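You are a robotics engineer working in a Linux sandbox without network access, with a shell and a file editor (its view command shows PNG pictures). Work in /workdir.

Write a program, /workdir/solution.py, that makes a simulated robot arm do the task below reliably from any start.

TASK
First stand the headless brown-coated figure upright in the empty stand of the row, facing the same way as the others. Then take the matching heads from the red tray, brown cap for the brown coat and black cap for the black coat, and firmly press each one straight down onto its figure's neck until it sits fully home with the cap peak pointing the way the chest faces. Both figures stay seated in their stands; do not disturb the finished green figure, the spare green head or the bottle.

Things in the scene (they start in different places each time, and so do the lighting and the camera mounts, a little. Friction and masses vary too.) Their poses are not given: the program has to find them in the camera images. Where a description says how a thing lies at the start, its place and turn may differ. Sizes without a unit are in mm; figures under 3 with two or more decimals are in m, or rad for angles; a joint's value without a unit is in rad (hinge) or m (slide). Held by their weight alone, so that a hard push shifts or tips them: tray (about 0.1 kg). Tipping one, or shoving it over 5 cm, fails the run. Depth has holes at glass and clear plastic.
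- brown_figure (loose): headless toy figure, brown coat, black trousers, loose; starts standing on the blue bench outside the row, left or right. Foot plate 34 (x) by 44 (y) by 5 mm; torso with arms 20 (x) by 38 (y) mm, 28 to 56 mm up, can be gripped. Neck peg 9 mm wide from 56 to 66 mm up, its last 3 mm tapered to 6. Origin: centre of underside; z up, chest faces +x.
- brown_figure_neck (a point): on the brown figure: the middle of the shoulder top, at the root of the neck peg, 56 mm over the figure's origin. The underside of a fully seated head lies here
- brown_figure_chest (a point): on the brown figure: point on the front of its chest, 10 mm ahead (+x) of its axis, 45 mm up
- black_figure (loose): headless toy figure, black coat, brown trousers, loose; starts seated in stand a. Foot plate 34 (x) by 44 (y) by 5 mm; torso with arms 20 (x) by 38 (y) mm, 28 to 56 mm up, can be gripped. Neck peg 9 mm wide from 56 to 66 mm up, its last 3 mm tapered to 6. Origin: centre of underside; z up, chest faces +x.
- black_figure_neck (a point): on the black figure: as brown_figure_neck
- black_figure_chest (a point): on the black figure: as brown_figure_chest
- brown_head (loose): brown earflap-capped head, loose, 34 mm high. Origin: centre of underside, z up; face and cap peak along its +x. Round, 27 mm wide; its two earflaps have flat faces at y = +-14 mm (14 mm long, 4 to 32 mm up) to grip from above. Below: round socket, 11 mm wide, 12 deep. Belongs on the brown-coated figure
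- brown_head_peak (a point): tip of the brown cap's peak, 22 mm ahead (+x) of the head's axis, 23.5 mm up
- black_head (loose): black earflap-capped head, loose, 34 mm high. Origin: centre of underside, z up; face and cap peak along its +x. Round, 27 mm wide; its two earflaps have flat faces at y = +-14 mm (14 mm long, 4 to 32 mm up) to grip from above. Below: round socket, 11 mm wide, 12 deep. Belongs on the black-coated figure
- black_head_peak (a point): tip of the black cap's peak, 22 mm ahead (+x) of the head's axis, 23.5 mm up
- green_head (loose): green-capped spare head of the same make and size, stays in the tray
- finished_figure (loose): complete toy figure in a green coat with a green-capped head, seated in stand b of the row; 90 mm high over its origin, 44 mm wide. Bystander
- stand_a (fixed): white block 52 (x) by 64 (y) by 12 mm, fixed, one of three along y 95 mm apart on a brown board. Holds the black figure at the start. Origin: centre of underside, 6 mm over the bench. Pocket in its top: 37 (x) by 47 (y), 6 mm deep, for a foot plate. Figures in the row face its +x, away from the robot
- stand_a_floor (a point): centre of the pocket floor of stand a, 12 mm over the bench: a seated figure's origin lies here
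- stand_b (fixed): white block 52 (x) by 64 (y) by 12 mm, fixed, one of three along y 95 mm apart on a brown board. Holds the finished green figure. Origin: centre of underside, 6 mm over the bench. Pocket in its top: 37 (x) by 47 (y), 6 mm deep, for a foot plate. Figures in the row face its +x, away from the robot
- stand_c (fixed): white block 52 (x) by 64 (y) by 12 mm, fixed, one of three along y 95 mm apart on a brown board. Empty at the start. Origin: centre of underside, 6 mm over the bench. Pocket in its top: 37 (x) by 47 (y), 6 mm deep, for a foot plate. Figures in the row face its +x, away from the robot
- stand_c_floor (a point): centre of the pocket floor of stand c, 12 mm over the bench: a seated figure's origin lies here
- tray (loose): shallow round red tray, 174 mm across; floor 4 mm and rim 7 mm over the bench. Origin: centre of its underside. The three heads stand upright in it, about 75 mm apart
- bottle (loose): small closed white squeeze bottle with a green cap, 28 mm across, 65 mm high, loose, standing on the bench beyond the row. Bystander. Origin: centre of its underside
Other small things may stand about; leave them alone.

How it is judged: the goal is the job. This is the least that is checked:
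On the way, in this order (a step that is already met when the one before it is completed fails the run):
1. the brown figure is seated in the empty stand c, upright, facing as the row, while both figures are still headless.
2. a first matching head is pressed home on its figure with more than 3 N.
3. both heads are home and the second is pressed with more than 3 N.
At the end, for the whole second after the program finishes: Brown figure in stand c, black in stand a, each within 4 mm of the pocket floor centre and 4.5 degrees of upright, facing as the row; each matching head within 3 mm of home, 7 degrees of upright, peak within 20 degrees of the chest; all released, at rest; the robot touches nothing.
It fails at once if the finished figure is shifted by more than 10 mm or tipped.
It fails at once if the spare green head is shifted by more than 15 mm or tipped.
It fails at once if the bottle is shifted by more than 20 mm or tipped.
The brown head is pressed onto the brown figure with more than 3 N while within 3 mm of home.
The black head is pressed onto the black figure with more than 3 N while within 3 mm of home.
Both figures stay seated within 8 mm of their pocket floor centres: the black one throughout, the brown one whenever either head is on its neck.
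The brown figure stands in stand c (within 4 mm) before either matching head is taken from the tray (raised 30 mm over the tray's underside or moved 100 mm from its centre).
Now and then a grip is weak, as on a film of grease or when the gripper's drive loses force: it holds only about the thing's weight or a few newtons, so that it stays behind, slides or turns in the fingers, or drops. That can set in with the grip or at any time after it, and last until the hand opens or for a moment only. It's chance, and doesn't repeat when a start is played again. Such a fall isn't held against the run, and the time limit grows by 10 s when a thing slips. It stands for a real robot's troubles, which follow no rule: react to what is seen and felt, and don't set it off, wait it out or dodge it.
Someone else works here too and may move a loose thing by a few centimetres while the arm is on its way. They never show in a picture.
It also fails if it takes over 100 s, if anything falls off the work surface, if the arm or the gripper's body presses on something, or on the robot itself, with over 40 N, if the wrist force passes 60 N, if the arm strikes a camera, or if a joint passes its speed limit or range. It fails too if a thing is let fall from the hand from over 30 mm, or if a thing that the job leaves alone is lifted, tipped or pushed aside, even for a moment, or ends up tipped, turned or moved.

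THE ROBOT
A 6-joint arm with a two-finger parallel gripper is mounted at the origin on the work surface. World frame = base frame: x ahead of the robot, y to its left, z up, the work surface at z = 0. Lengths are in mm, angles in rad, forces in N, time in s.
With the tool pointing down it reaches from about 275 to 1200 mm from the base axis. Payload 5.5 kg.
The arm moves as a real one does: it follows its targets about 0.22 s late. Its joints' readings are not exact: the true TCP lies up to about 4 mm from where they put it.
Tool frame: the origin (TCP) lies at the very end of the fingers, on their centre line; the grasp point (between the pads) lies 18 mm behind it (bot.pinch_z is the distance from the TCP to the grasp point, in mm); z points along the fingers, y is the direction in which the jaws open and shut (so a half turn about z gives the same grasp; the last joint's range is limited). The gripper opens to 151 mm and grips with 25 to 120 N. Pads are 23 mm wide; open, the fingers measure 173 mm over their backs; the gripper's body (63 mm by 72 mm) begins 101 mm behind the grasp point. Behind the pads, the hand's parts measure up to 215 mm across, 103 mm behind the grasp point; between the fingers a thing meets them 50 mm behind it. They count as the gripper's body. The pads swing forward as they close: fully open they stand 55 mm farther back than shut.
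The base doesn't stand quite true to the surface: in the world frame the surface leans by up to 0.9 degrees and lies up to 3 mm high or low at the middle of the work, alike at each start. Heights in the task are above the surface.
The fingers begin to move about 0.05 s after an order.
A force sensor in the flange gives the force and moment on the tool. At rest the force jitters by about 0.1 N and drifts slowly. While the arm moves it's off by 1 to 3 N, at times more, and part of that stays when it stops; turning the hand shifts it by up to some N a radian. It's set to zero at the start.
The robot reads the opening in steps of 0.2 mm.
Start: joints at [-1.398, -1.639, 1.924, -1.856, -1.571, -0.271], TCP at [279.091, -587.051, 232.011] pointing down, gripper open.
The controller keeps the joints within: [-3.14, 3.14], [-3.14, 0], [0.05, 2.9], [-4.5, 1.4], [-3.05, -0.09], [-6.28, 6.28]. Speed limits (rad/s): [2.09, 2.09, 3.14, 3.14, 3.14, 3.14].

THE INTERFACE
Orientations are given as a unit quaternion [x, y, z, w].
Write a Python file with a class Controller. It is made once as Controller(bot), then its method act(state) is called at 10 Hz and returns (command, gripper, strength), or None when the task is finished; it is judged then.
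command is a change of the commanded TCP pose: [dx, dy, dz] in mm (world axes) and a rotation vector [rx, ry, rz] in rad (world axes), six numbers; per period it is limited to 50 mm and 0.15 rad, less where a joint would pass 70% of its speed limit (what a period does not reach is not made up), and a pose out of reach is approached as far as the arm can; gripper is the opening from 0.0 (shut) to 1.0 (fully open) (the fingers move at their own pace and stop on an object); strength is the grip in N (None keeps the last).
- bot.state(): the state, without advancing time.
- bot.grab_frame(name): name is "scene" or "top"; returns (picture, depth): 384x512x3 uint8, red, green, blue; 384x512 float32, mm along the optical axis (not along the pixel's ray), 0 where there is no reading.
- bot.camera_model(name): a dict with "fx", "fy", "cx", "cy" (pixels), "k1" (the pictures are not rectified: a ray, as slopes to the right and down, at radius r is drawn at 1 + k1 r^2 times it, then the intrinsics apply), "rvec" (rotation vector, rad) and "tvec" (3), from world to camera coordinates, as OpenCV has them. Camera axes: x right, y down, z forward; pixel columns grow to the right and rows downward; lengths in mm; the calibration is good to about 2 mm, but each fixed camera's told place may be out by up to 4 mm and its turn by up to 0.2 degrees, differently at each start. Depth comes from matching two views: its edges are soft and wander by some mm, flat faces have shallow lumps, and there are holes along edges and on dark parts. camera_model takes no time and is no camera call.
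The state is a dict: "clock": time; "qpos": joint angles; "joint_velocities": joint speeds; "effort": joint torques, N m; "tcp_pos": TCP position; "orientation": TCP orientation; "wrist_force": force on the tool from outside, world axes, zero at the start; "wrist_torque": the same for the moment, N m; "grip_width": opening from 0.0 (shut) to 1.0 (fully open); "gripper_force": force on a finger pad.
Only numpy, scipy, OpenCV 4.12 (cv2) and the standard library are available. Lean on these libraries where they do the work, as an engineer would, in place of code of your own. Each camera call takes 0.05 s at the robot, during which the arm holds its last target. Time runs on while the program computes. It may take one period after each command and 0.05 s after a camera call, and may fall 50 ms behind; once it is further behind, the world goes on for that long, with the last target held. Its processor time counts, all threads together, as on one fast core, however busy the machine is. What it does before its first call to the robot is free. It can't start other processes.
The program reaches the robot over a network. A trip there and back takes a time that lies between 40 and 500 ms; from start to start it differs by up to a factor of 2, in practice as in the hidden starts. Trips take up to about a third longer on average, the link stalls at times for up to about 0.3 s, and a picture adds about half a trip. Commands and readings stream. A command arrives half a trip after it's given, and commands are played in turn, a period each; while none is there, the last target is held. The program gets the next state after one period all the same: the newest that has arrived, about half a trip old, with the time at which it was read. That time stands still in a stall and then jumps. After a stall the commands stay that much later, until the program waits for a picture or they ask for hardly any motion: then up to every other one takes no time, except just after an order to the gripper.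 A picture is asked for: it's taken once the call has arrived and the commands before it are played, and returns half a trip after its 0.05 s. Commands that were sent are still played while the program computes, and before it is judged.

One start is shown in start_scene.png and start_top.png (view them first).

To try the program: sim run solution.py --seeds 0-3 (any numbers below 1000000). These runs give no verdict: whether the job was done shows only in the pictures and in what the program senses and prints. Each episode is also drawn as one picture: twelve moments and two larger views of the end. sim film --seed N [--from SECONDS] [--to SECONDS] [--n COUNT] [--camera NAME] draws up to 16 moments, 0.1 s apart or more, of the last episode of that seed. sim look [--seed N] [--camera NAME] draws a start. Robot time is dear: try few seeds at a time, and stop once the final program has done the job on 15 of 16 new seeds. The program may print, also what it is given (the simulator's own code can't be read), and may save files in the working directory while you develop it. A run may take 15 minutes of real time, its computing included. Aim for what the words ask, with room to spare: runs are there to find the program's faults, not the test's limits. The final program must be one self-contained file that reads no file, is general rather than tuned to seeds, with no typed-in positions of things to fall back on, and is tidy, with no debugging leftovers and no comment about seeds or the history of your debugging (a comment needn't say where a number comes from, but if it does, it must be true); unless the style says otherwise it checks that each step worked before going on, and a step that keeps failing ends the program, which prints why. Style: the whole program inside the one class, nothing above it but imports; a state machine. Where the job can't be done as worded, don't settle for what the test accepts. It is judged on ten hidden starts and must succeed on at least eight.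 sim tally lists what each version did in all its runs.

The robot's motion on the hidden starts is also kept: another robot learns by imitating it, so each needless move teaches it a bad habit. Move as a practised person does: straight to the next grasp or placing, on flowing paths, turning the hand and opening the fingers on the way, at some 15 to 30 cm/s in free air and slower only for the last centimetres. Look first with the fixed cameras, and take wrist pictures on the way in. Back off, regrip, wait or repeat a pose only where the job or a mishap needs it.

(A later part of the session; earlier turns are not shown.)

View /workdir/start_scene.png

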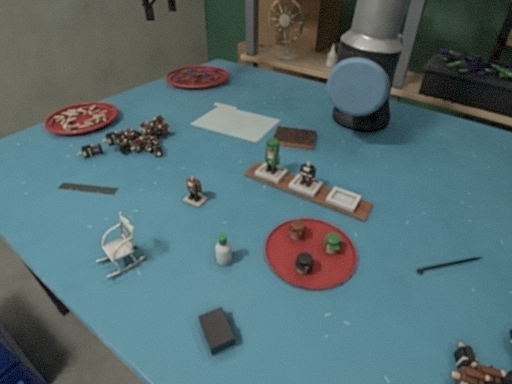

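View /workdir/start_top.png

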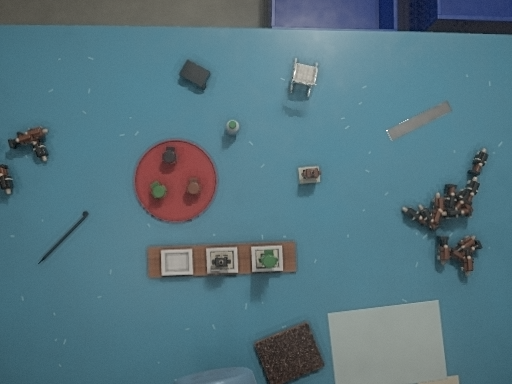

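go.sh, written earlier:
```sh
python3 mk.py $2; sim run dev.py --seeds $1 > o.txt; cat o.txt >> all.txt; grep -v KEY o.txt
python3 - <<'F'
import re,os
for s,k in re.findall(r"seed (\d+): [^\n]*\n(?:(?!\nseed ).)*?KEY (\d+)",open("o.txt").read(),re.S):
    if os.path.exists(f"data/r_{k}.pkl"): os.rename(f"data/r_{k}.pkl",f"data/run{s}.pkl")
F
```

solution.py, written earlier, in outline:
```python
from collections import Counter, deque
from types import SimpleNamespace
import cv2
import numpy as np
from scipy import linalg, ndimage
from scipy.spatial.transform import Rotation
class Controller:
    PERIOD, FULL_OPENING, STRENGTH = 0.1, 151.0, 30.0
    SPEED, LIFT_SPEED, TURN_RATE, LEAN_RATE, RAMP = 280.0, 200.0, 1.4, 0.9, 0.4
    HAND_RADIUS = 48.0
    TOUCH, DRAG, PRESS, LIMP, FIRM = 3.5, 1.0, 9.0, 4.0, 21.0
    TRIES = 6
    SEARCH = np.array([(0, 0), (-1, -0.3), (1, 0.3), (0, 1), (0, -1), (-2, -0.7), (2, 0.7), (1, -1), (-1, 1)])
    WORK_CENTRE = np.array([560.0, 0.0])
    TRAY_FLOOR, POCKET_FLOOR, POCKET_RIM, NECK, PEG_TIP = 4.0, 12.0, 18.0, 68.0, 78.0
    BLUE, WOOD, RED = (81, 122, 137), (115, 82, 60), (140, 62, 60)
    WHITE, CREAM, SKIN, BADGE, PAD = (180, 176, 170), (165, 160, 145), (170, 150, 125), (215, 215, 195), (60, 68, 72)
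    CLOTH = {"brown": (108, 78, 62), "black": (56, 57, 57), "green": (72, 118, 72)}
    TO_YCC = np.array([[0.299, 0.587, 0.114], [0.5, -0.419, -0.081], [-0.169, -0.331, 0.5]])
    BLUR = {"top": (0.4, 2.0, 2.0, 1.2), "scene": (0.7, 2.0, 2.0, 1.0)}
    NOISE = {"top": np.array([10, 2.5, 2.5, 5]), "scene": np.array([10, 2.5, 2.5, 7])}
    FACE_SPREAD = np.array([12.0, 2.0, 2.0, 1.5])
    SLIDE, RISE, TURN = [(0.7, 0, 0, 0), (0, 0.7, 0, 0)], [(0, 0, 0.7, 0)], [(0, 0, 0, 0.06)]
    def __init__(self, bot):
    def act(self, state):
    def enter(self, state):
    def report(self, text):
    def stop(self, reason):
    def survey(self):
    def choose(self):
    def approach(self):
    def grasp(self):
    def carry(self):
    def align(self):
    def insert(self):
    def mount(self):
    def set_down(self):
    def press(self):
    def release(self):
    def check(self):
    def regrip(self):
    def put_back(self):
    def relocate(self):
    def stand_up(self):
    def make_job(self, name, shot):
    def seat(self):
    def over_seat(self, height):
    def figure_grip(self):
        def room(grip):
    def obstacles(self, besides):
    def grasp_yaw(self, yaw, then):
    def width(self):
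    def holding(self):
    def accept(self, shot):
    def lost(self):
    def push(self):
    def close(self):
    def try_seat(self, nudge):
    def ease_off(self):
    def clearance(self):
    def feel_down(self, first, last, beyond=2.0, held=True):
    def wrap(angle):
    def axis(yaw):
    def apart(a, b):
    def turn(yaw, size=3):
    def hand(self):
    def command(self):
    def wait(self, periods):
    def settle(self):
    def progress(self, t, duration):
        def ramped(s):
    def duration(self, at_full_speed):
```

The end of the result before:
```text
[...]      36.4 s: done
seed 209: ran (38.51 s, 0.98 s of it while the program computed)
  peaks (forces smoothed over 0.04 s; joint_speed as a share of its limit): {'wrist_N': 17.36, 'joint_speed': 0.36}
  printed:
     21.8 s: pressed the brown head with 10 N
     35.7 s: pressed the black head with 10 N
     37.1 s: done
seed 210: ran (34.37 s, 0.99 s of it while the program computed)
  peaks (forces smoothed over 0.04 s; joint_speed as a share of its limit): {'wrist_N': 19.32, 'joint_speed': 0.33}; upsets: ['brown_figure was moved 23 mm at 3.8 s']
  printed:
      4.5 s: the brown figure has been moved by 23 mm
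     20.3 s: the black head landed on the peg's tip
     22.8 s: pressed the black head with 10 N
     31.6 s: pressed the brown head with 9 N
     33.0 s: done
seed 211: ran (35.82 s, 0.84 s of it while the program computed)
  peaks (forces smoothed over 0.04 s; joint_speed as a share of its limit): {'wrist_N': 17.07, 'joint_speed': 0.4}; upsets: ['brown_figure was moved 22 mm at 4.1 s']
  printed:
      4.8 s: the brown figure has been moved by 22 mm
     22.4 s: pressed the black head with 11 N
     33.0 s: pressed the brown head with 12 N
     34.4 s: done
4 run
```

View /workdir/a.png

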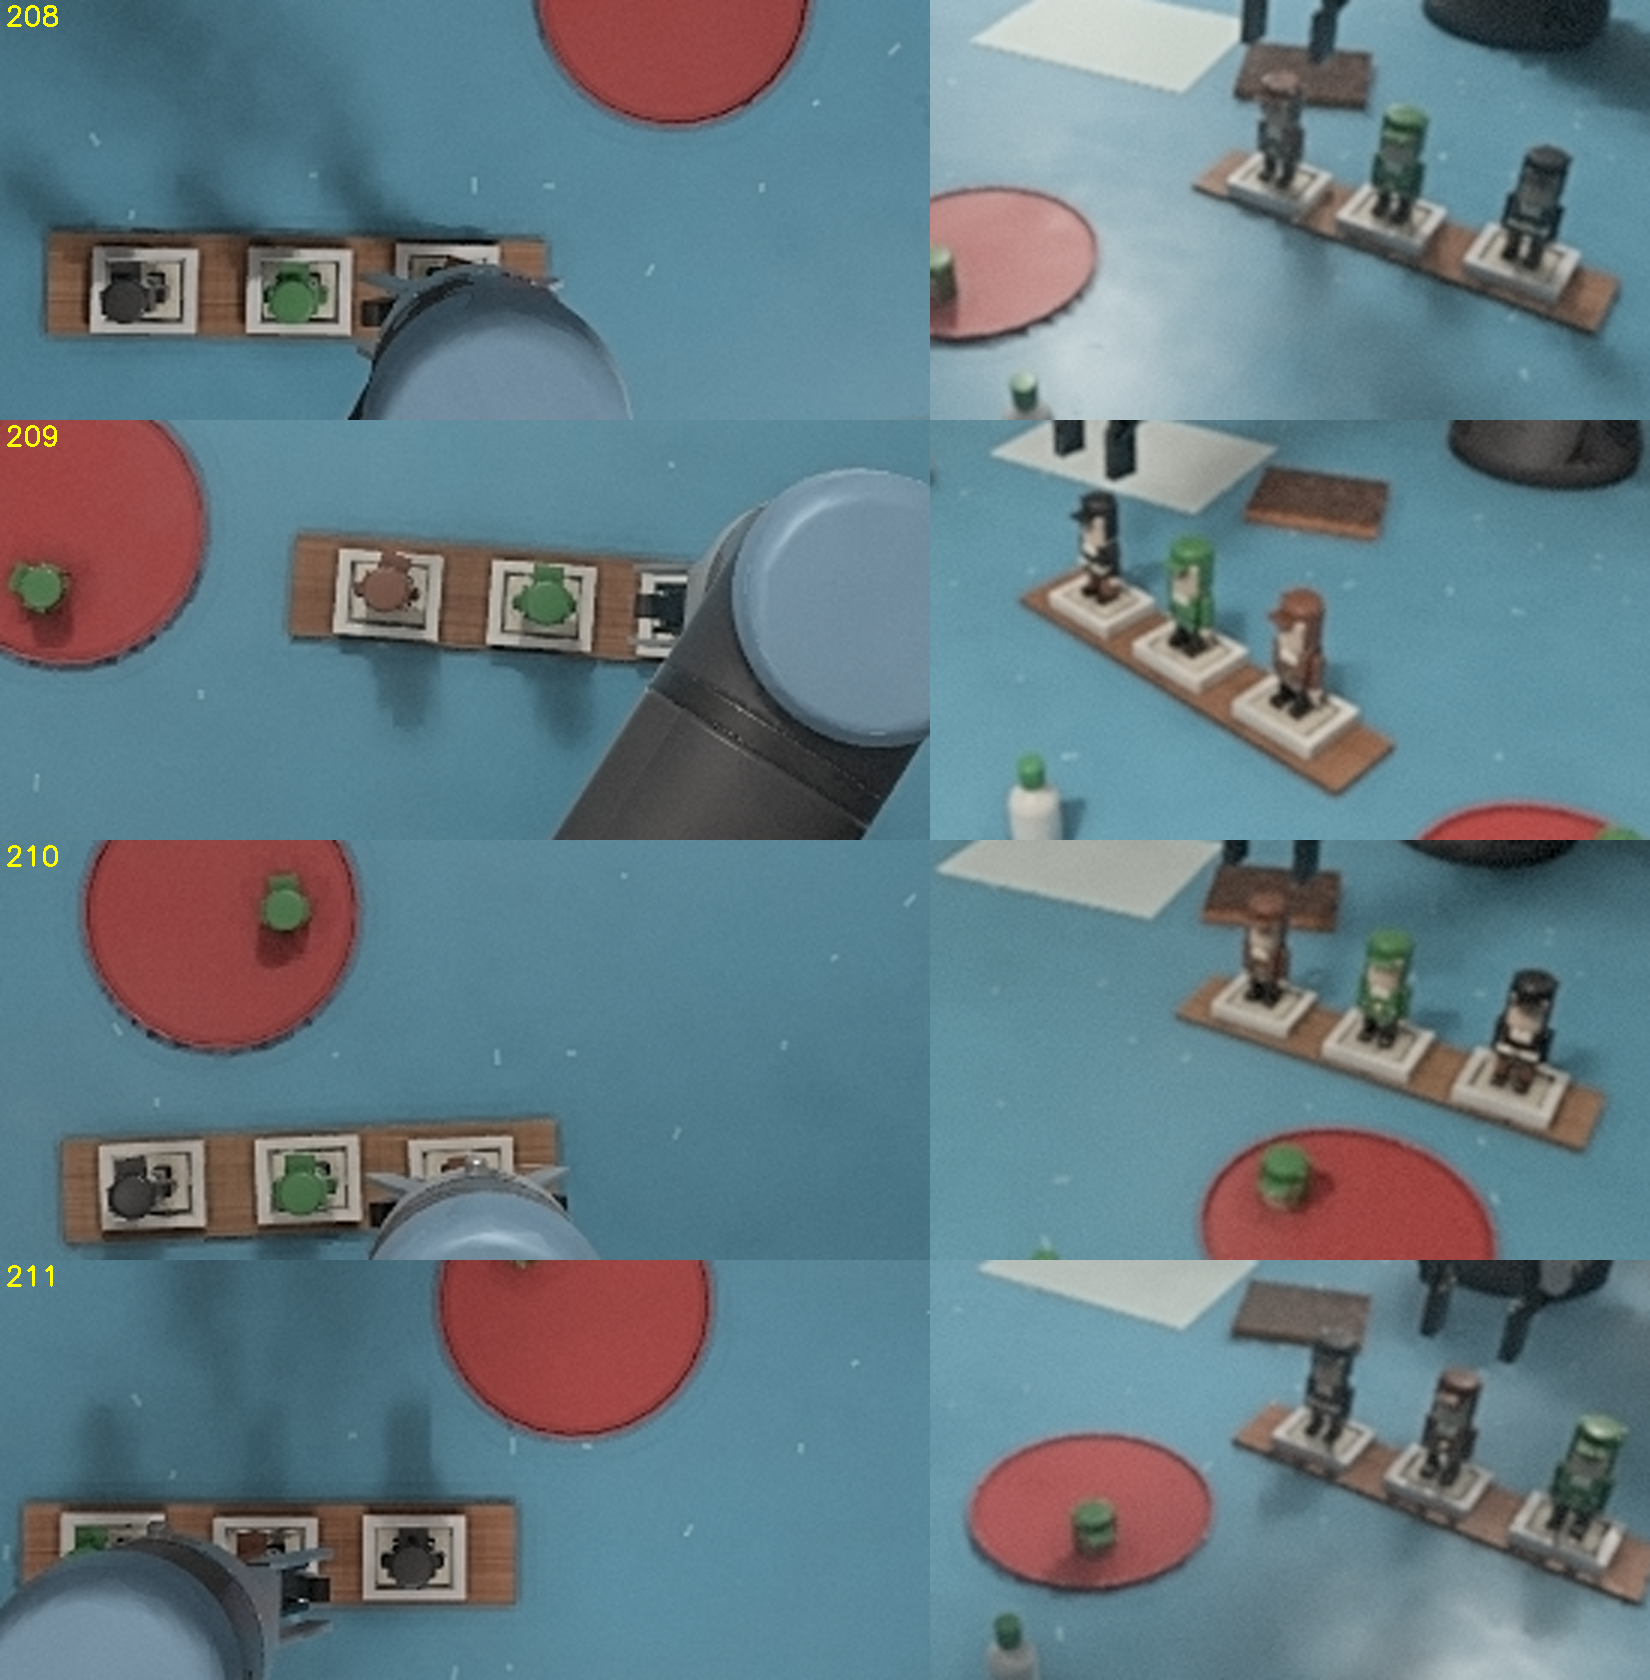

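```bash
cd /workdir && sim film --seed 209 --from 0 --to 0 --n 1 --camera top; sim film --seed 209 --from 38 --to 38 --n 1 --camera top; sim film --seed 208 --from 0 --to 0 --n 1 --camera top; ls -t pics | head -3; python3 - <<'E'
import cv2,numpy as np,glob,os
F=sorted(glob.glob("pics/part_*"),key=os.path.getmtime)[-3:]
I=[cv2.imread(f) for f in F]; print([i.shape for i in I])
def z(a,x,y,r,k): return cv2.resize(a[y-r:y+r,x-r:x+r],(600,600),interpolation=cv2.INTER_CUBIC)
def tray(a):
    m=(a[...,2].astype(int)-a[...,1]>50); y,x=np.nonzero(m); return int(np.median(x)),int(np.median(y))
cv2.imwrite("a.png",np.hstack([z(I[0],*tray(I[0]),48,0),z(I[1],305,262,48,0),z(I[2],*tray(I[2]),48,0)]))
E
```

View /workdir/a.png

```text
picture: /workdir/pics/part_11_209.png
picture: /workdir/pics/part_12_209.png
picture: /workdir/pics/part_13_208.png
part_13_208.png
part_12_209.png
part_11_209.png
[(450, 1200, 3), (450, 1200, 3), (450, 1200, 3)]
```

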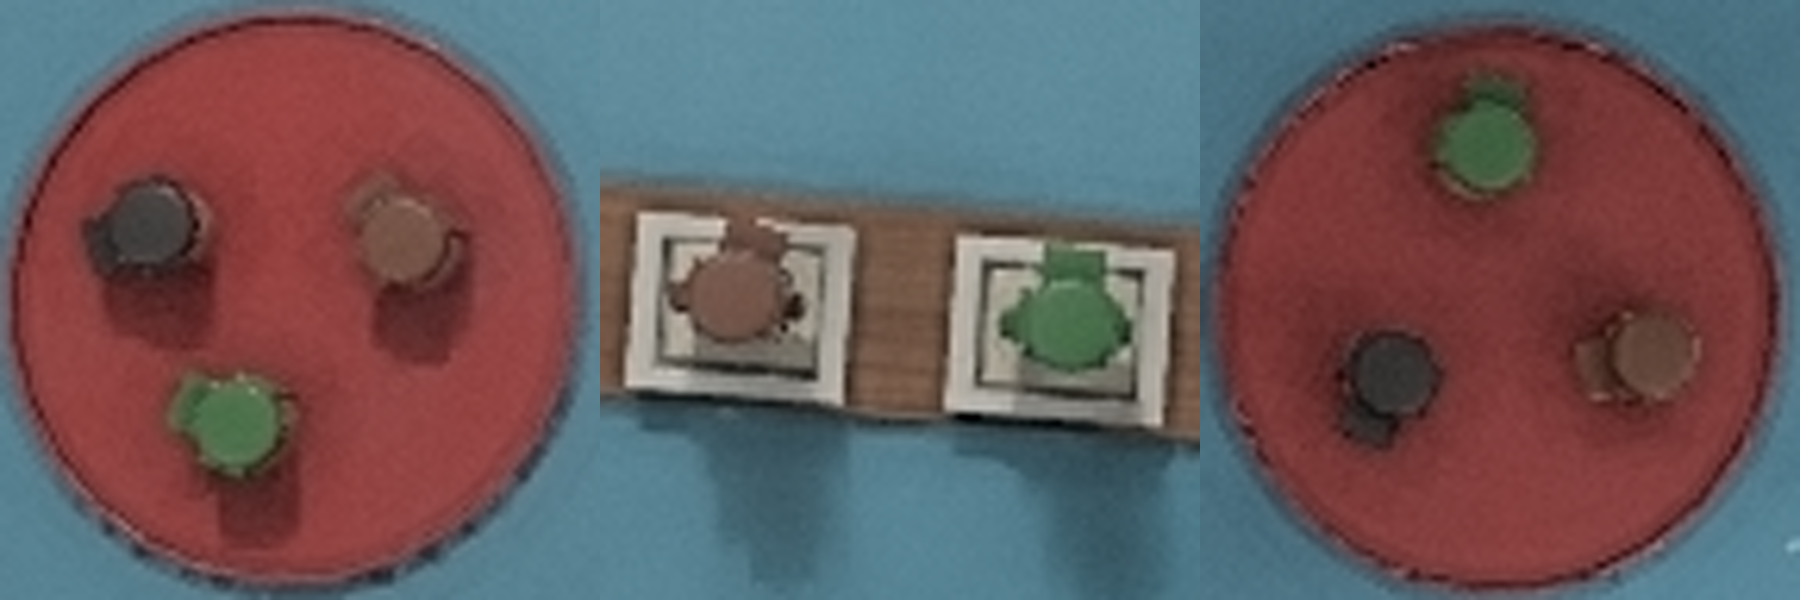

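```bash
cd /workdir && cat > hw.py <<'E'
import pickle,glob,numpy as np
for f in sorted(glob.glob("data/run*.pkl"),key=lambda f:int(f[8:-4])):
    L=pickle.load(open(f,"rb"))["log"]
    for name in("brown head","black head"):
        r=[(st["grip_width"]*151,st["gripper_force"]) for n,j,st,tg,op,h in L if j==name and n in("carry","insert","mount")]
        if len(r)>12: print(f[5:-4],name,[f"{w:.1f}/{g:.0f}" for w,g in (r[0],r[2],r[6],r[len(r)//2],r[-3])])
E
python3 hw.py; cat off.py; ls data | head -50
```

```text
run0 brown head ['25.8/41', '25.8/42', '25.8/40', '25.8/40', '25.8/40']
run0 black head ['25.8/41', '25.8/41', '25.8/40', '25.8/40', '25.8/40']
run1 brown head ['26.2/41', '26.2/41', '26.0/40', '26.0/40', '25.5/45']
run1 black head ['26.2/41', '26.7/27', '26.7/26', '26.7/26', '26.9/26']
run2 brown head ['26.4/31', '26.4/31', '26.4/30', '26.4/30', '26.4/30']
run2 black head ['26.4/31', '26.4/31', '26.4/30', '26.4/30', '26.4/30']
run3 brown head ['26.4/31', '26.4/31', '26.4/30', '26.4/30', '26.4/30']
run3 black head ['26.4/31', '26.4/31', '26.4/30', '26.4/30', '26.4/30']
run4 brown head ['26.4/31', '26.4/31', '26.4/30', '26.4/30', '26.4/30']
run4 black head ['27.4/30', '27.4/30', '27.4/30', '27.4/30', '27.4/30']
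run5 brown head ['26.6/31', '26.6/31', '26.6/30', '26.6/30', '26.6/30']
run5 black head ['26.7/30', '26.7/30', '26.7/30', '26.7/30', '26.7/30']
run11 brown head ['27.6/30', '27.6/30', '27.4/30', '26.7/30', '26.7/30']
run12 black head ['26.6/31', '26.6/31', '26.6/30', '26.6/30', '26.6/30']
run13 brown head ['26.4/31', '26.4/31', '26.4/30', '26.4/30', '26.4/30']
run30 brown head ['26.6/31', '26.6/31', '26.6/30', '26.6/30', '26.6/30']
run30 black head ['26.6/31', '26.6/31', '26.6/30', '26.6/30', '26.6/30']
run31 brown head ['26.6/30', '26.6/30', '26.6/30', '26.6/30', '26.6/30']
run31 black head ['26.6/31', '26.6/31', '26.6/30', '26.6/30', '26.6/30']
run32 brown head ['26.4/31', '26.4/31', '26.4/30', '26.4/30', '26.4/30']
run32 black head ['26.6/30', '26.6/30', '26.4/30', '26.4/30', '26.4/30']
run33 brown head ['26.4/31', '26.4/31', '26.4/30', '26.4/30', '26.4/30']
run33 black head ['26.4/31', '26.4/31', '26.4/30', '26.4/30', '26.4/30']
run35 brown head ['26.6/30', '26.6/30', '26.4/30', '26.4/30', '26.4/30']
run35 black head ['26.4/31', '26.4/31', '26.4/30', '26.4/30', '26.4/30']
run204 brown head ['26.6/31', '26.6/31', '26.6/30', '26.6/30', '26.6/30']
run204 black head ['26.6/31', '26.6/31', '26.6/30', '26.6/30', '26.6/30']
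import pickle,numpy as np,time
from solution import Controller
np.set_printoptions(precision=2,suppress=True,linewidth=200)
st=pickle.load(open("data/ex.pkl","rb"))[2][0][0]
class Bot:
    def __init__(s,d): s.d=d
    def camera_model(s,n): return s.d[n+"_m"]
    def grab_frame(s,n): return s.d[n][0]
    def state(s): return st
for i in range(24):
    c=Controller(Bot(pickle.load(open(f"data/s{i}.pkl","rb"))));t=time.process_time();r=c.act(st)
    f=c.things["brown figure"].pose;u=c.cameras["scene"].pos-f[:3]
    print(i,round(time.process_time()-t,2),"view",round(np.degrees(np.arccos(np.cos(f[3]-np.arctan2(u[1],u[0]))))),len(c.clutter))
ex.pkl
run0.pkl
run1.pkl
run10.pkl
run101.pkl
run11.pkl
run12.pkl
run13.pkl
run15.pkl
run16.pkl
run17.pkl
run18.pkl
run19.pkl
run2.pkl
run20.pkl
run204.pkl
run21.pkl
run22.pkl
run3.pkl
run30.pkl
run31.pkl
run32.pkl
run33.pkl
run34.pkl
run35.pkl
run36.pkl
run37.pkl
run38.pkl
run39.pkl
run4.pkl
run40.pkl
run41.pkl
run42.pkl
run43.pkl
run44.pkl
run45.pkl
run46.pkl
run47.pkl
run5.pkl
run6.pkl
run7.pkl
run8.pkl
run9.pkl
s0.pkl
s1.pkl
s10.pkl
s11.pkl
s12.pkl
s13.pkl
s14.pkl
```

```bash
cd /workdir && cat > yw.py <<'E'
import pickle,numpy as np,time,cv2,io,contextlib
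from solution import Controller
np.set_printoptions(precision=1,suppress=True,linewidth=200)
st=pickle.load(open("data/ex.pkl","rb"))[2][0][0]
class Bot:
    def __init__(s,d,k): s.d=d; s.k=k
    def camera_model(s,n): return s.d[n+"_m"]
    def grab_frame(s,n): return s.d[n][s.k]
    def state(s): return st
T=[]
for i in range(24):
    d=pickle.load(open(f"data/s{i}.pkl","rb")); Y=[]
    for k in range(min(3,len(d["top"]))):
        c=Controller(Bot(d,k)); c.act(st); Y.append([np.degrees(c.things[n].pose[3]) for n in("brown head","black head")])
    Y=np.array(Y); print(i,((Y-Y[0]+180)%360-180).T.ravel())
    for n in("brown head","black head"):
        p=c.things[n].pose; g=np.dstack(np.meshgrid(np.linspace(30,-30,200),np.linspace(30,-30,200)))[...,::-1]
        P=c.placed(np.dstack([g,np.full((200,200),24.)]),p)
        im=np.mean([cv2.remap(np.float32(f[0]),np.float32(c.project(c.cameras["top"],P)),None,cv2.INTER_CUBIC) for f in d["top"]],0)
        im=np.uint8(np.clip(im*1.5,0,255)); cv2.line(im,(100,0),(100,14),(255,255,255),1); cv2.putText(im,str(i),(2,18),0,.6,(255,255,0),1); T.append(im)
cv2.imwrite("a.png",np.vstack([np.hstack(T[r*8:r*8+8]) for r in range(6)])[...,::-1])
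E
OMP_NUM_THREADS=1 python3 yw.py
```

View /workdir/a.png

```text
0 [ 0.  -4.4 -5.8  0.  -0.3 -0.4]
1 [ 0.  -3.4 -5.7  0.  -1.5 -0.2]
2 [ 0.   4.5 -5.1  0.  -1.3  1.9]
3 [ 0.  -0.7 -1.8  0.   2.2  2.7]
4 [ 0.   0.1  3.7  0.   5.2 -0.1]
5 [ 0.  -0.1  3.7  0.   1.3  0.5]
6 [0. 0.]
7 [0. 0.]
8 [0. 0.]
9 [0. 0.]
10 [0. 0.]
11 [0. 0.]
12 [0. 0.]
13 [0. 0.]
14 [0. 0.]
15 [0. 0.]
16 [0. 0.]
17 [0. 0.]
18 [0. 0.]
19 [0. 0.]
20 [0. 0.]
21 [0. 0.]
22 [0. 0.]
23 [0. 0.]
```

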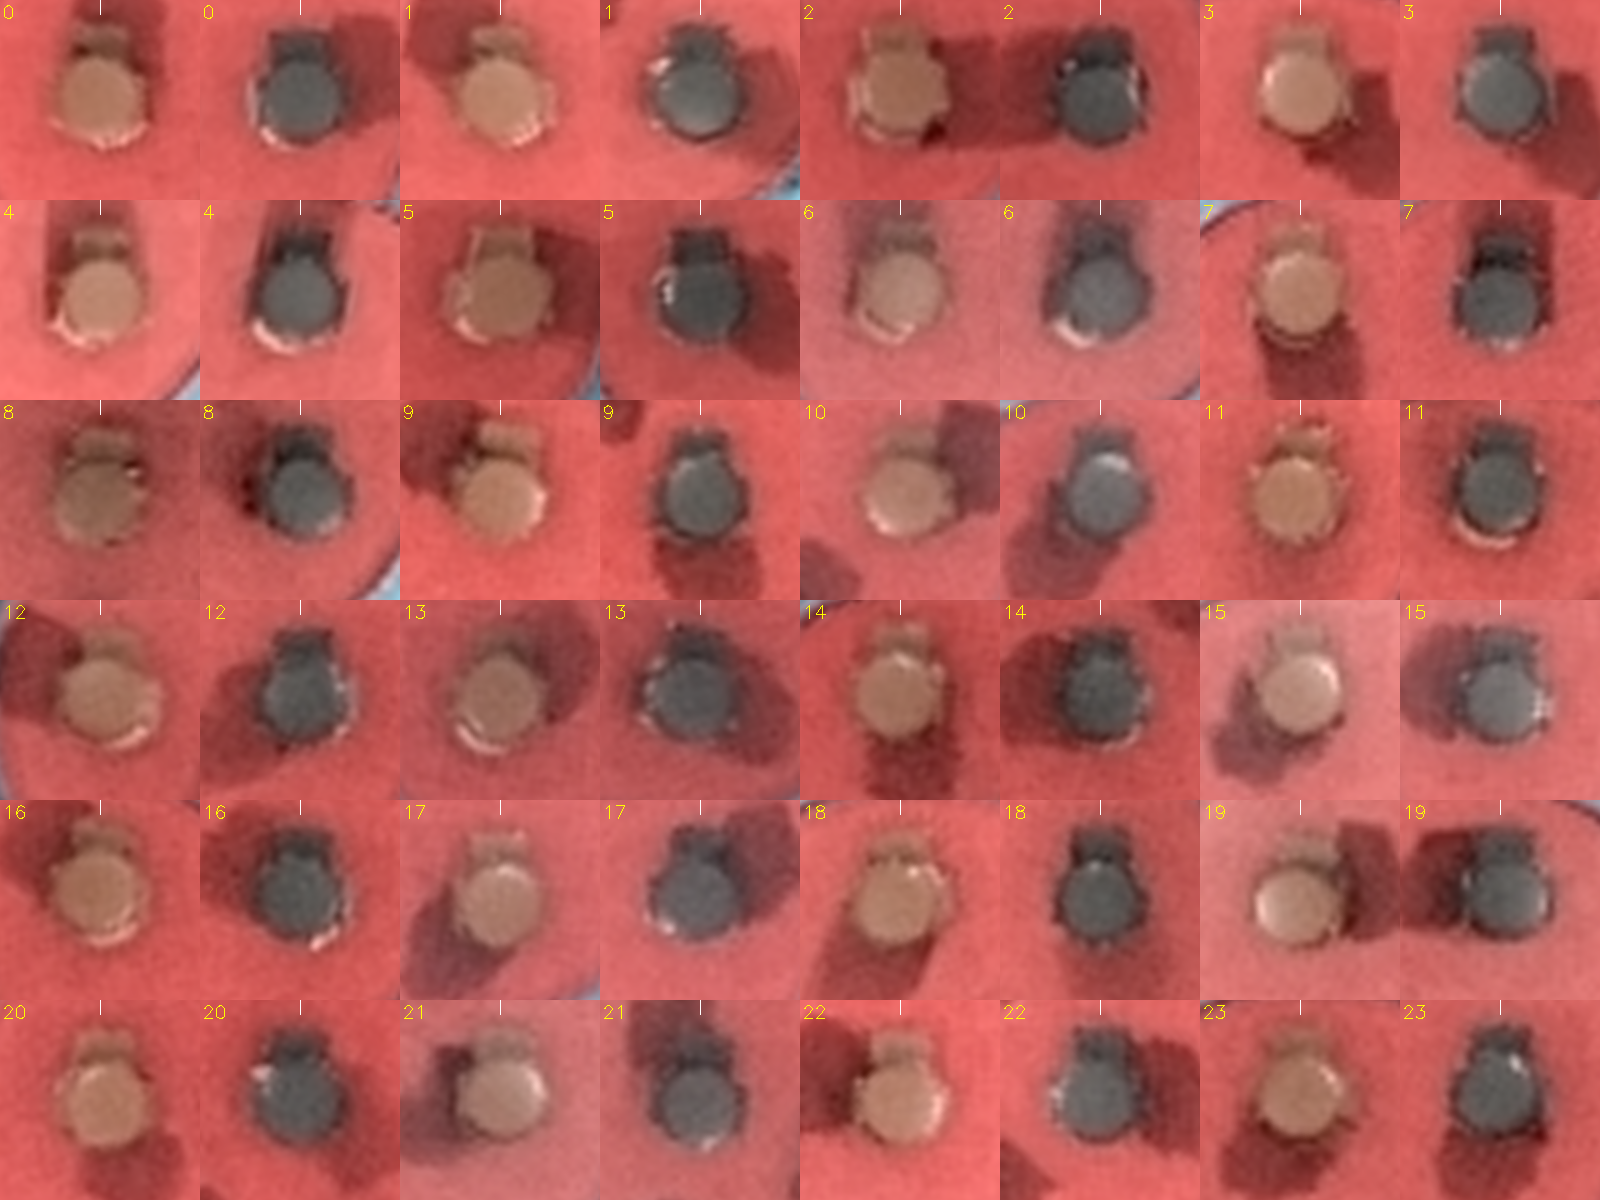

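```bash
cd /workdir && cp dbg_version.py solution.py && cat > h.py <<'E'

Dev=Controller
class Controller(Dev):
    def choose(s):
        s.jobs=[j for j in s.jobs if j.name!="black head"]
        if not s.jobs:
            yield from s.travel(np.r_[340,-400,170,s.target[3]])
            t=s.things["brown head"]; 
            for k in range(3):
                top=s.look("top"); print("final yaw",np.degrees(s.fit(top,t.parts,t.pose,s.SLIDE+[(0,0,0,.1)],s.others("brown head"),rounds=8,heed=(1.5,1,1,1))[0].pose[3]-t.pose[3]))
        return (yield from Base.choose(s))
    def mount(s):
        print("yaw",np.degrees(s.job.thing.pose[3]),"width",s.width())
        return (yield from Base.mount(s))
E
bash go.sh 208-209 h.py | grep "yaw\|seed\|pressed"; cp final_a.py solution.py; python3 - <<'E'
import cv2,numpy as np,glob,os
T=[]
for sd,g,x,y in ((208,"86",0,0),(209,"",0,0)):
    F=sorted(glob.glob(f"pics/film_*_{sd}.png"),key=os.path.getmtime)
    T.append(np.hstack([cv2.resize(cv2.imread(f)[935:1005,250:350],None,fx=8,fy=8,interpolation=cv2.INTER_CUBIC) for f in F]))
cv2.imwrite("a.png",np.vstack(T))
E
```

View /workdir/a.png

```text
seed 208: ran (27.89 s, 0.88 s of it while the program computed)
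    yaw 110.33166567165283 width 26.557175066312993
     22.7 s: pressed the brown head with 12 N
    final yaw -2.869144564696993
    final yaw 0.18233774766296562
    final yaw -2.2726331702886444
seed 209: ran (27.67 s, 1.01 s of it while the program computed)
    yaw 39.58091010171193 width 26.378938992042443
     21.8 s: pressed the brown head with 12 N
    final yaw -6.177783527385263
    final yaw -5.042616480346133
    final yaw -7.306931655009511
seed 208 drawn, picture: /workdir/pics/film_97_208.png
seed 209 drawn, picture: /workdir/pics/film_97_209.png
```

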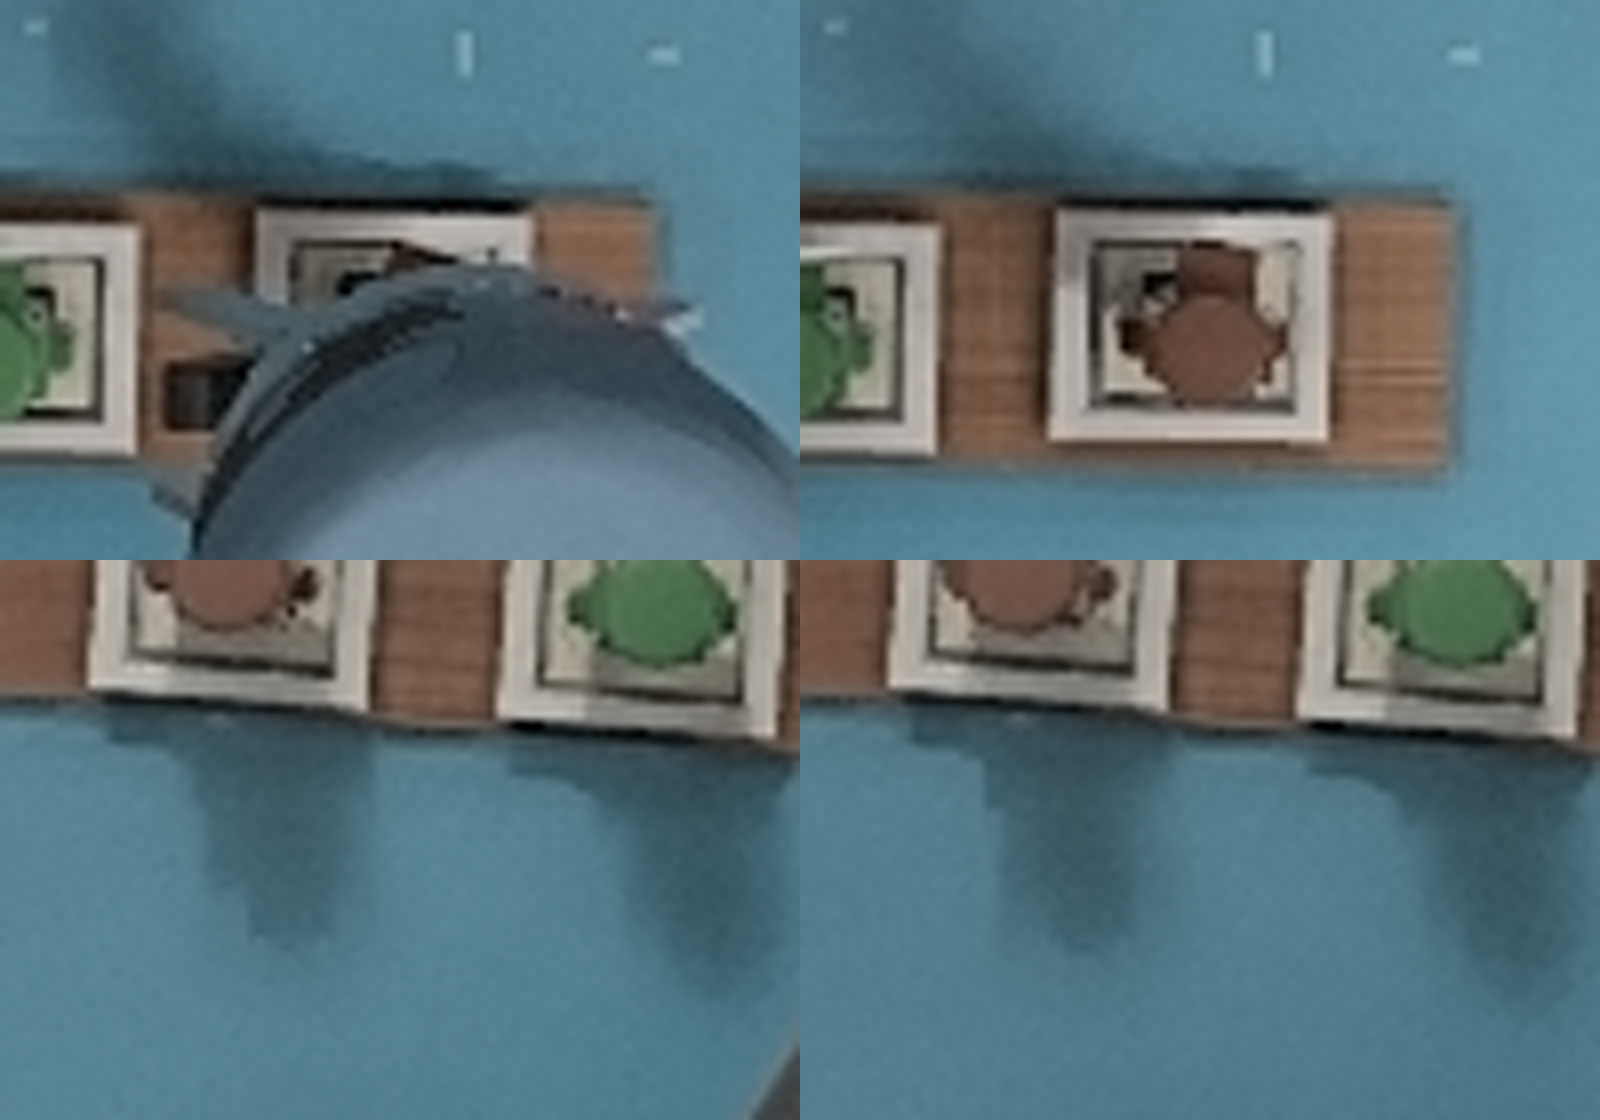

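```bash
cd /workdir && cat > yw2.py <<'E'
import pickle,numpy as np,os,sys
from solution import Controller
np.set_printoptions(precision=1,suppress=True,linewidth=200)
st=pickle.load(open("data/ex.pkl","rb"))[2][0][0]
class Bot:
    def __init__(s,m,f): s.m=m; s.f=f
    def camera_model(s,n): return s.m[n]
    def grab_frame(s,n): return s.f[n]
    def state(s): return st
def load():
    for i in range(24):
        if not os.path.exists(f"data/run{i}.pkl"): continue
        d=pickle.load(open(f"data/s{i}.pkl","rb")); L=pickle.load(open(f"data/run{i}.pkl","rb"))
        C=[]
        for f in ({n:d[n][0] for n in("top","scene")},{s[2]:s[3:5] for s in L["shots"][:2]}):
            c=Controller(Bot(L["models"],f)); c.act(st); C.append(c)
        yield i,C
if __name__=="__main__":
    H={"D":(0,0,0,1.5),"Y":(1.5,0,0,0),"C":(0,1,1,0),"YC":(1,1,1,0),"all":(1,1,1,1),"yC":(.5,1.5,1.5,.7)}
    R=[]
    for i,C in load():
        for n in("brown head","black head"):
            r=[]
            for c in C:
                t=c.things[n]; ar=[(x.parts,x.pose) for x in c.things.values() if x.height<30]
                y=[t.pose[3]]+[c.fit(c.first_top,t.parts,t.pose,c.SLIDE+[(0,0,0,.1)],ar,heed=h,rounds=6)[0].pose[3] for h in H.values()]
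                y.append(c.fit(c.backdrop,t.parts,t.pose,c.SLIDE+[(0,0,0,.1)],c.others(n),rounds=6)[0].pose[3])
                r.append(y)
            r=np.degrees(r); r=(r-r[0,0]+180)%360-180; r-=np.median(r[:,[1,2,3,4,5,7]]); R.append(r); print(i,n,r[0],r[1])
    R=np.array(R); np.save("R.npy",R); print(["cur"]+list(H)+["scene"])
    for k in (0,1):
        print("repeat sd",np.std(R[k::2,0]-R[k::2,1],0)/2**.5,"rms",np.sqrt((R[k::2]**2).mean((0,1))),"mean",R[k::2].mean((0,1)))
E
OMP_NUM_THREADS=1 python3 yw2.py
```

```text
0 brown head [ -2.3  -5.1   5.1 -14.9   4.6  -0.4   8.1 -13.7] [ -3.7  -7.2   5.4   7.1   8.1   0.4   9.3 -11.7]
0 black head [ 0.9 -1.  -0.6 -0.8  0.9  0.3 -0.4 -6.9] [ 0.9  0.9 -0.3  1.1  0.9  0.9  0.4 -4. ]
1 brown head [ -1.7  -4.5  21.9   7.2   3.3  -1.3   8.7 -11.1] [ -8.   -9.8   1.3   8.7   6.2  -8.1  -2.8 -13.5]
1 black head [  2.5   1.9   5.4   1.4   4.8   0.1  -3.8 -18.8] [ -0.1  -2.2  -0.3  -0.1   2.7  -0.8  -1.7 -15.1]
2 brown head [ -3.4  -4.3  -2.4  36.1  35.9   2.4  15.9 -17. ] [ -2.9  -3.3  -5.   63.7  28.    3.4  33.2 -15.8]
2 black head [ 1.8 -3.2  3.5 -8.7  0.8  1.6  3.7 -6.7] [ 1.9 -3.9  7.7 -1.7  2.1  1.1  8.5 -0.8]
3 brown head [-3.  -3.1 -4.1 74.4 20.  -0.5 14.5 -4.5] [-5.2 -6.9  3.8 46.8 21.4 -0.8  6.1  0.5]
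3 black head [-1.4 -0.4 -4.4 -6.8 -1.7  2.8 -3.5  6.6] [ 2.   4.7  0.3 -0.3 -2.3  1.   2.2  1.5]
4 brown head [ -1.1  -1.2  -2.6   3.   -3.4   0.4   6.1 -10.1] [ 0.7  0.1  1.3  3.4  1.7 -0.1 -1.2 -9.8]
4 black head [  0.7   1.7  -0.5  -1.8  -0.8   0.5  -2.9 -16.4] [  7.8   7.6   7.8  -1.6   0.9   5.1   6.4 -13.3]
5 brown head [ -1.7  -0.8 -12.8   4.4  -1.9  -3.6   0.4 -32.6] [  1.3   0.8   4.4   7.8   3.4   2.2   2.9 -30.6]
5 black head [-5.1 -5.5  0.6 -5.5  1.1 -0.5 -2.7 -0. ] [-6.1 -9.1  0.   1.5  1.3 -4.9 -6.5  3.3]
6 brown head [ -2.7  -2.9   4.6   3.8  -2.   -1.8  -5.2 -24.1] [  1.6   0.4  10.1   4.1  -0.4   0.6  -0.1 -29.8]
6 black head [-0.  -2.6  5.9  1.7  1.4 -1.  -2.4 -6.7] [ 0.1 -6.9  5.9  2.6  1.  -1.2 -4.4 -7. ]
7 brown head [-6.3 -6.2 -6.5 72.5 18.9 -4.1  9.3  2.7] [-5.7 -4.6 -3.7 70.4 11.1 -2.7  0.1  6.5]
7 black head [-3.6 -4.2  1.1 -1.1  2.8 -1.2  0.9 31. ] [-2.3 -9.1  4.1 -2.   3.3 -4.1 -4.1 20.2]
8 brown head [  2.5   0.7  18.8 -12.2   1.3  -0.7   0.7  16.5] [-2.6 -3.2  5.5 -9.4 -4.9 -3.6 -3.9 14.6]
8 black head [  1.2  -0.5   6.3  -4.7   1.4   0.7   0.1 -23.2] [  1.2  -2.    7.   -5.1   3.5   0.5  -7.7 -19.9]
9 brown head [ 1.3 -4.  18.7  0.7 10.8  3.6  8.2 -7.2] [ -7.6  -9.3  -5.8  17.7  11.   -0.7   5.5 -26.3]
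9 black head [ -3.8 -10.7   4.2  20.6   2.6  -4.1  -1.2 -12.8] [ -2.4  -3.2   4.3  10.9   8.3  -2.6   0.4 -14.4]
10 brown head [ -1.6  -2.6  18.7  -0.4   3.3  -0.5   5.1 -11.5] [ -2.4  -6.    5.7   0.4   8.1   0.9   6.2 -14.3]
10 black head [-1.8 -3.9 -0.  -3.3  3.7 -1.3 11.1 16.5] [-1.2 -3.8  0.4 -1.4  6.2  0.   2.5 15.4]
11 brown head [  4.2   1.4  15.4 -14.2  -6.6  -1.4  -2.6   3.6] [  8.7   5.1  21.8 -13.8  -3.6  -1.9  -6.2  34. ]
11 black head [  4.6   1.6  12.9  -3.5  -0.5   0.2  -2.5 -12.1] [  1.6   0.    0.6  -0.9  -0.    0.8  -1.4 -15.2]
12 brown head [  5.7   4.1  10.4 -41.5  -4.7   3.8   0.2   3.6] [ -1.   -2.1   2.1 -10.3  -5.2  -3.7  -2.9   6.5]
12 black head [-0.7  1.4 -1.3 -1.1 -4.3 -1.9 -2.8 43.2] [ 2.   3.8  4.6 -3.1 -2.3  1.1  1.  43.3]
13 brown head [  6.9   7.9  14.1 -11.8  -4.4   3.6   7.1 -17.1] [  4.8   7.8   1.7 -10.2  -1.3   1.3   5.1 -18.4]
13 black head [  1.7  -2.9  17.7   0.4   0.4  -0.4  -1.1 -22.1] [ -1.7  -2.9   4.    1.5   0.4  -2.4  -5.  -19.4]
15 brown head [  2.5   0.7   4.  -11.9  -1.9   1.2   2.5  -0.7] [ 0.2  1.8  3.9 -9.1 -2.2  1.  -2.4 -2.4]
15 black head [  2.5   4.6  11.7  -3.    1.6  -1.6  -6.5 -13.1] [  7.3   4.8  17.   -1.6  -3.6   2.5  -7.1 -17.5]
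16 brown head [-1.7 -3.3 10.5  3.5 10.  -0.3  1.8 -4.3] [-4.3 -6.9  1.6 -9.3  6.  -4.8 -0.9  0.3]
16 black head [ 1.3 -2.4  5.1  0.1 -0.1  0.4 -2.1 12.1] [ 2.  -1.5  5.1 -2.2 -0.2 -0.2 -0.4 17.6]
17 brown head [ -3.5  -3.9   8.1   2.1   7.   -3.1   9.8 -27.8] [ -2.8  -4.4  11.3   1.9  15.5  -1.9  14.8 -23.6]
17 black head [ 0.7  3.2 -0.3 -6.9 -4.2 -1.1 -0.2  3. ] [ 0.9  3.4  0.7 -6.7 -4.4  0.3 -0.1  3.8]
18 brown head [ 0.3 -2.3  6.9 -8.4 -8.6 -2.8 -4.7 -4.3] [ 7.2  3.9 26.5 -1.7  9.1  4.3  4.5  1.7]
18 black head [ 0.5 -2.   3.6 -0.6  2.4 -1.7 -2.   1. ] [ 1.9  2.3  4.  -0.5  0.1 -0.1  0.4 -0.7]
19 brown head [  0.9  -2.1   1.4  75.4   9.8   4.6  14.9 -16. ] [ -3.1  -5.1  -1.4  56.    6.5  -2.2   7.6 -11.1]
19 black head [ 1.3 -0.8  1.3  2.1  0.2 -0.2 -2.4 -3.1] [ 0.2 -2.7  2.1 -1.4  3.3  0.4 -0.3 -5.8]
20 brown head [ -0.3  -0.8   2.   -2.1   3.3   1.    0.6 -28.4] [  1.9   0.8   4.  -11.   -2.    3.4   1.9 -24.9]
20 black head [-1.4 -9.3  7.7 -4.2  2.5 -3.  -4.9 25.1] [-0.8 -6.3  6.7 -2.8  2.  -2.  -5.7 30.4]
21 brown head [ -1.3  -4.8   4.1 -19.9   2.7  -3.1  -7.6  -2.2] [  3.2   2.2   9.6 -14.    3.3   6.   -1.7  -5.6]
21 black head [ -7.  -14.6   3.4  -0.8   3.   -0.1   2.   11.2] [ -7.5 -10.5  -3.2   0.1   3.3  -3.7   4.3  11.6]
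22 brown head [  3.3   4.1   1.7 -11.4  -2.3   5.3   3.   -1.7] [  4.7   5.    7.5 -19.2  -2.4   8.4  -2.2  -3.3]
22 black head [ 2.8  4.2  2.4 -6.8 -0.3  0.3 -0.4  0.5] [ 0.8  3.  -3.  -6.9 -3.6 -0.7  4.8  2.1]
['cur', 'D', 'Y', 'C', 'YC', 'all', 'yC', 'scene']
repeat sd [2.8 2.5 7.6 9.5 4.  3.  4.7 5.8] rms [ 3.9  4.5 10.  29.1 10.5  3.2  8.3 16.2] mean [-0.4 -1.7  5.7  7.1  4.8  0.1  3.9 -8.7]
repeat sd [1.7 2.4 3.8 2.5 1.6 1.6 3.  2.8] rms [ 3.1  5.1  6.   4.9  2.8  1.9  4.  16.7] mean [ 0.1 -1.8  3.7 -1.2  0.9 -0.5 -0.9  0.5]
```

```bash
cd /workdir && cp dbg_version.py solution.py && cat > h.py <<'E'

Dev=Controller
class Controller(Dev):
    def choose(s):
        s.jobs=[j for j in s.jobs if j.name=="brown head"]
        return (yield from Base.choose(s))
    def shut(s,dyaw,dy,op=50):
        s.opening=op; yield from s.wait(3)
        yield from s.slide(s.target+np.r_[dy*s.axis(s.target[3]+np.pi/2),0,0]+(0,0,0,np.radians(dyaw))); yield from s.wait(3)
        yield from s.close(); w=s.width(); yield from s.wait(3); return round(w,1),round(s.width(),1)
    def carry(s):
        print("first",s.width()); sg=1
        print((yield from s.shut(0,2)),(yield from s.shut(0,-2)))
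        for dy in (0,1,3):
          for e in (6,12,18,25):
            sg=-sg
            a=yield from s.shut(sg*e,sg*dy)
            r=[a]
            while r[-1][1]>26.8 and len(r)<3: r.append((yield from s.shut(0,2*(-1)**len(r),36)))
            print("err",e,"dy",dy,r)
        s.opening=50; yield from s.wait(3)
E
bash go.sh 208-209 h.py | grep -v "obs\|regis\|drawn"; cp final_a.py solution.py
```

```text
seed 208: ran (43.82 s, 0.75 s of it while the program computed)
  peaks (forces smoothed over 0.04 s; joint_speed as a share of its limit): {'wrist_N': 12.43, 'joint_speed': 0.23}
  printed:
      0.3 s: facing 0.05 -0.44
      3.9 s: fingers [ 0.92 -0.77  8.61  0.  ] 2.03 lag [-0.2  -0.    2.02  0.  ]
      3.9 s: track [-0.5  0. ] 0.36 160
    first 27.626591511936343
    (27.3, 27.3) (27.1, 27.1)
    err 6 dy 0 [(26.6, 26.6)]
    err 12 dy 0 [(27.6, 27.6), (27.4, 27.4), (27.3, 27.3)]
    err 18 dy 0 [(26.6, 26.6)]
    err 25 dy 0 [(27.3, 27.3), (27.1, 27.1), (26.9, 26.9)]
    err 6 dy 1 [(26.6, 27.4), (26.6, 26.6)]
    err 12 dy 1 [(27.1, 27.1), (26.9, 26.9), (26.7, 26.7)]
    err 18 dy 1 [(26.6, 26.6)]
    err 25 dy 1 [(26.7, 26.7)]
    err 6 dy 3 [(26.6, 26.6)]
    err 12 dy 3 [(27.3, 27.3), (26.9, 26.9), (26.7, 26.7)]
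    err 18 dy 3 [(26.6, 26.6)]
    err 25 dy 3 [(26.9, 26.9), (26.7, 26.7)]
seed 209: ran (36.48 s, 0.76 s of it while the program computed)
  peaks (forces smoothed over 0.04 s; joint_speed as a share of its limit): {'wrist_N': 11.87, 'joint_speed': 0.32}
  printed:
      0.4 s: facing -0.87 0.40
      5.3 s: fingers [ 1.06 -4.65  6.62  0.  ] 3.11 lag [-0.17 -0.1   1.82  0.  ]
      5.3 s: track [0.5 0. ] 0.16 163
    first 26.378938992042443
    (26.4, 26.4) (26.4, 26.4)
    err 6 dy 0 [(26.9, 26.9), (26.6, 26.6)]
    err 12 dy 0 [(26.7, 26.7)]
    err 18 dy 0 [(26.6, 26.6)]
    err 25 dy 0 [(26.2, 28.0), (26.4, 26.4)]
    err 6 dy 1 [(26.7, 26.7)]
    err 12 dy 1 [(26.6, 26.6)]
    err 18 dy 1 [(26.7, 26.7)]
    err 25 dy 1 [(26.7, 26.7)]
    err 6 dy 3 [(26.4, 26.4)]
    err 12 dy 3 [(27.3, 27.3), (26.9, 26.9), (26.7, 26.7)]
    err 18 dy 3 [(26.4, 26.4)]
    err 25 dy 3 [(26.7, 26.7)]
2 run
```

```bash
cd /workdir && cat > yw3.py <<'E'
from yw2 import *
import cv2
H={"D":(0,0,0,1.5),"Y":(1.5,0,0,0),"C":(0,1,1,0),"YC":(1,1,1,0),"all":(1,1,1,1),"yC":(.5,1.5,1.5,.7)}
T=[]
for sd in (208,209,4):
  L=pickle.load(open(f"data/run{sd}.pkl","rb")); c=Controller(Bot(L["models"],{s[2]:s[3:5] for s in L["shots"][:2]})); c.act(st)
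  for n in("brown head","black head"):
    t=c.things[n]; ar=[(x.parts,x.pose) for x in c.things.values() if x.height<30]
    print(sd,n,np.degrees([t.pose[3]]+[c.fit(c.first_top,t.parts,t.pose,c.SLIDE+[(0,0,0,.1)],ar,heed=h,rounds=6)[0].pose[3] for h in H.values()]))
    g=np.dstack(np.meshgrid(np.linspace(30,-30,300),np.linspace(30,-30,300)))[...,::-1]
    P=np.float32(c.project(c.cameras["top"],c.placed(np.dstack([g,np.full((300,300),24.)]),t.pose)))
    im=np.uint8(np.clip(1.5*cv2.remap(c.first_top.rgb,P,None,cv2.INTER_CUBIC),0,255)); h=cv2.remap(np.float32(c.channels(c.first_top,np.s_[:,:])[...,3]),P,None,cv2.INTER_NEAREST)
    T.append(np.vstack([im[...,::-1],cv2.applyColorMap(np.uint8(np.clip(h*6,0,255)),2)]))
cv2.imwrite("a.png",np.hstack(T))
E
OMP_NUM_THREADS=1 python3 yw3.py
```

View /workdir/a.png

```text
208 brown head [118.3 115.5 124.6 101.  106.1 111.2 107.9]
208 black head [151.8 153.  158.8 154.  153.6 152.3 150.2]
209 brown head [ 39.6  38.   42.9 -18.1  31.7  36.5  18.6]
209 black head [109.6 107.8 114.9 103.5 113.8 110.4 101.9]
4 brown head [ 0.1 -0.5  0.7  2.7  1.1 -0.7 -1.8]
4 black head [19.1 19.  19.1  9.7 12.2 16.4 17.7]
```

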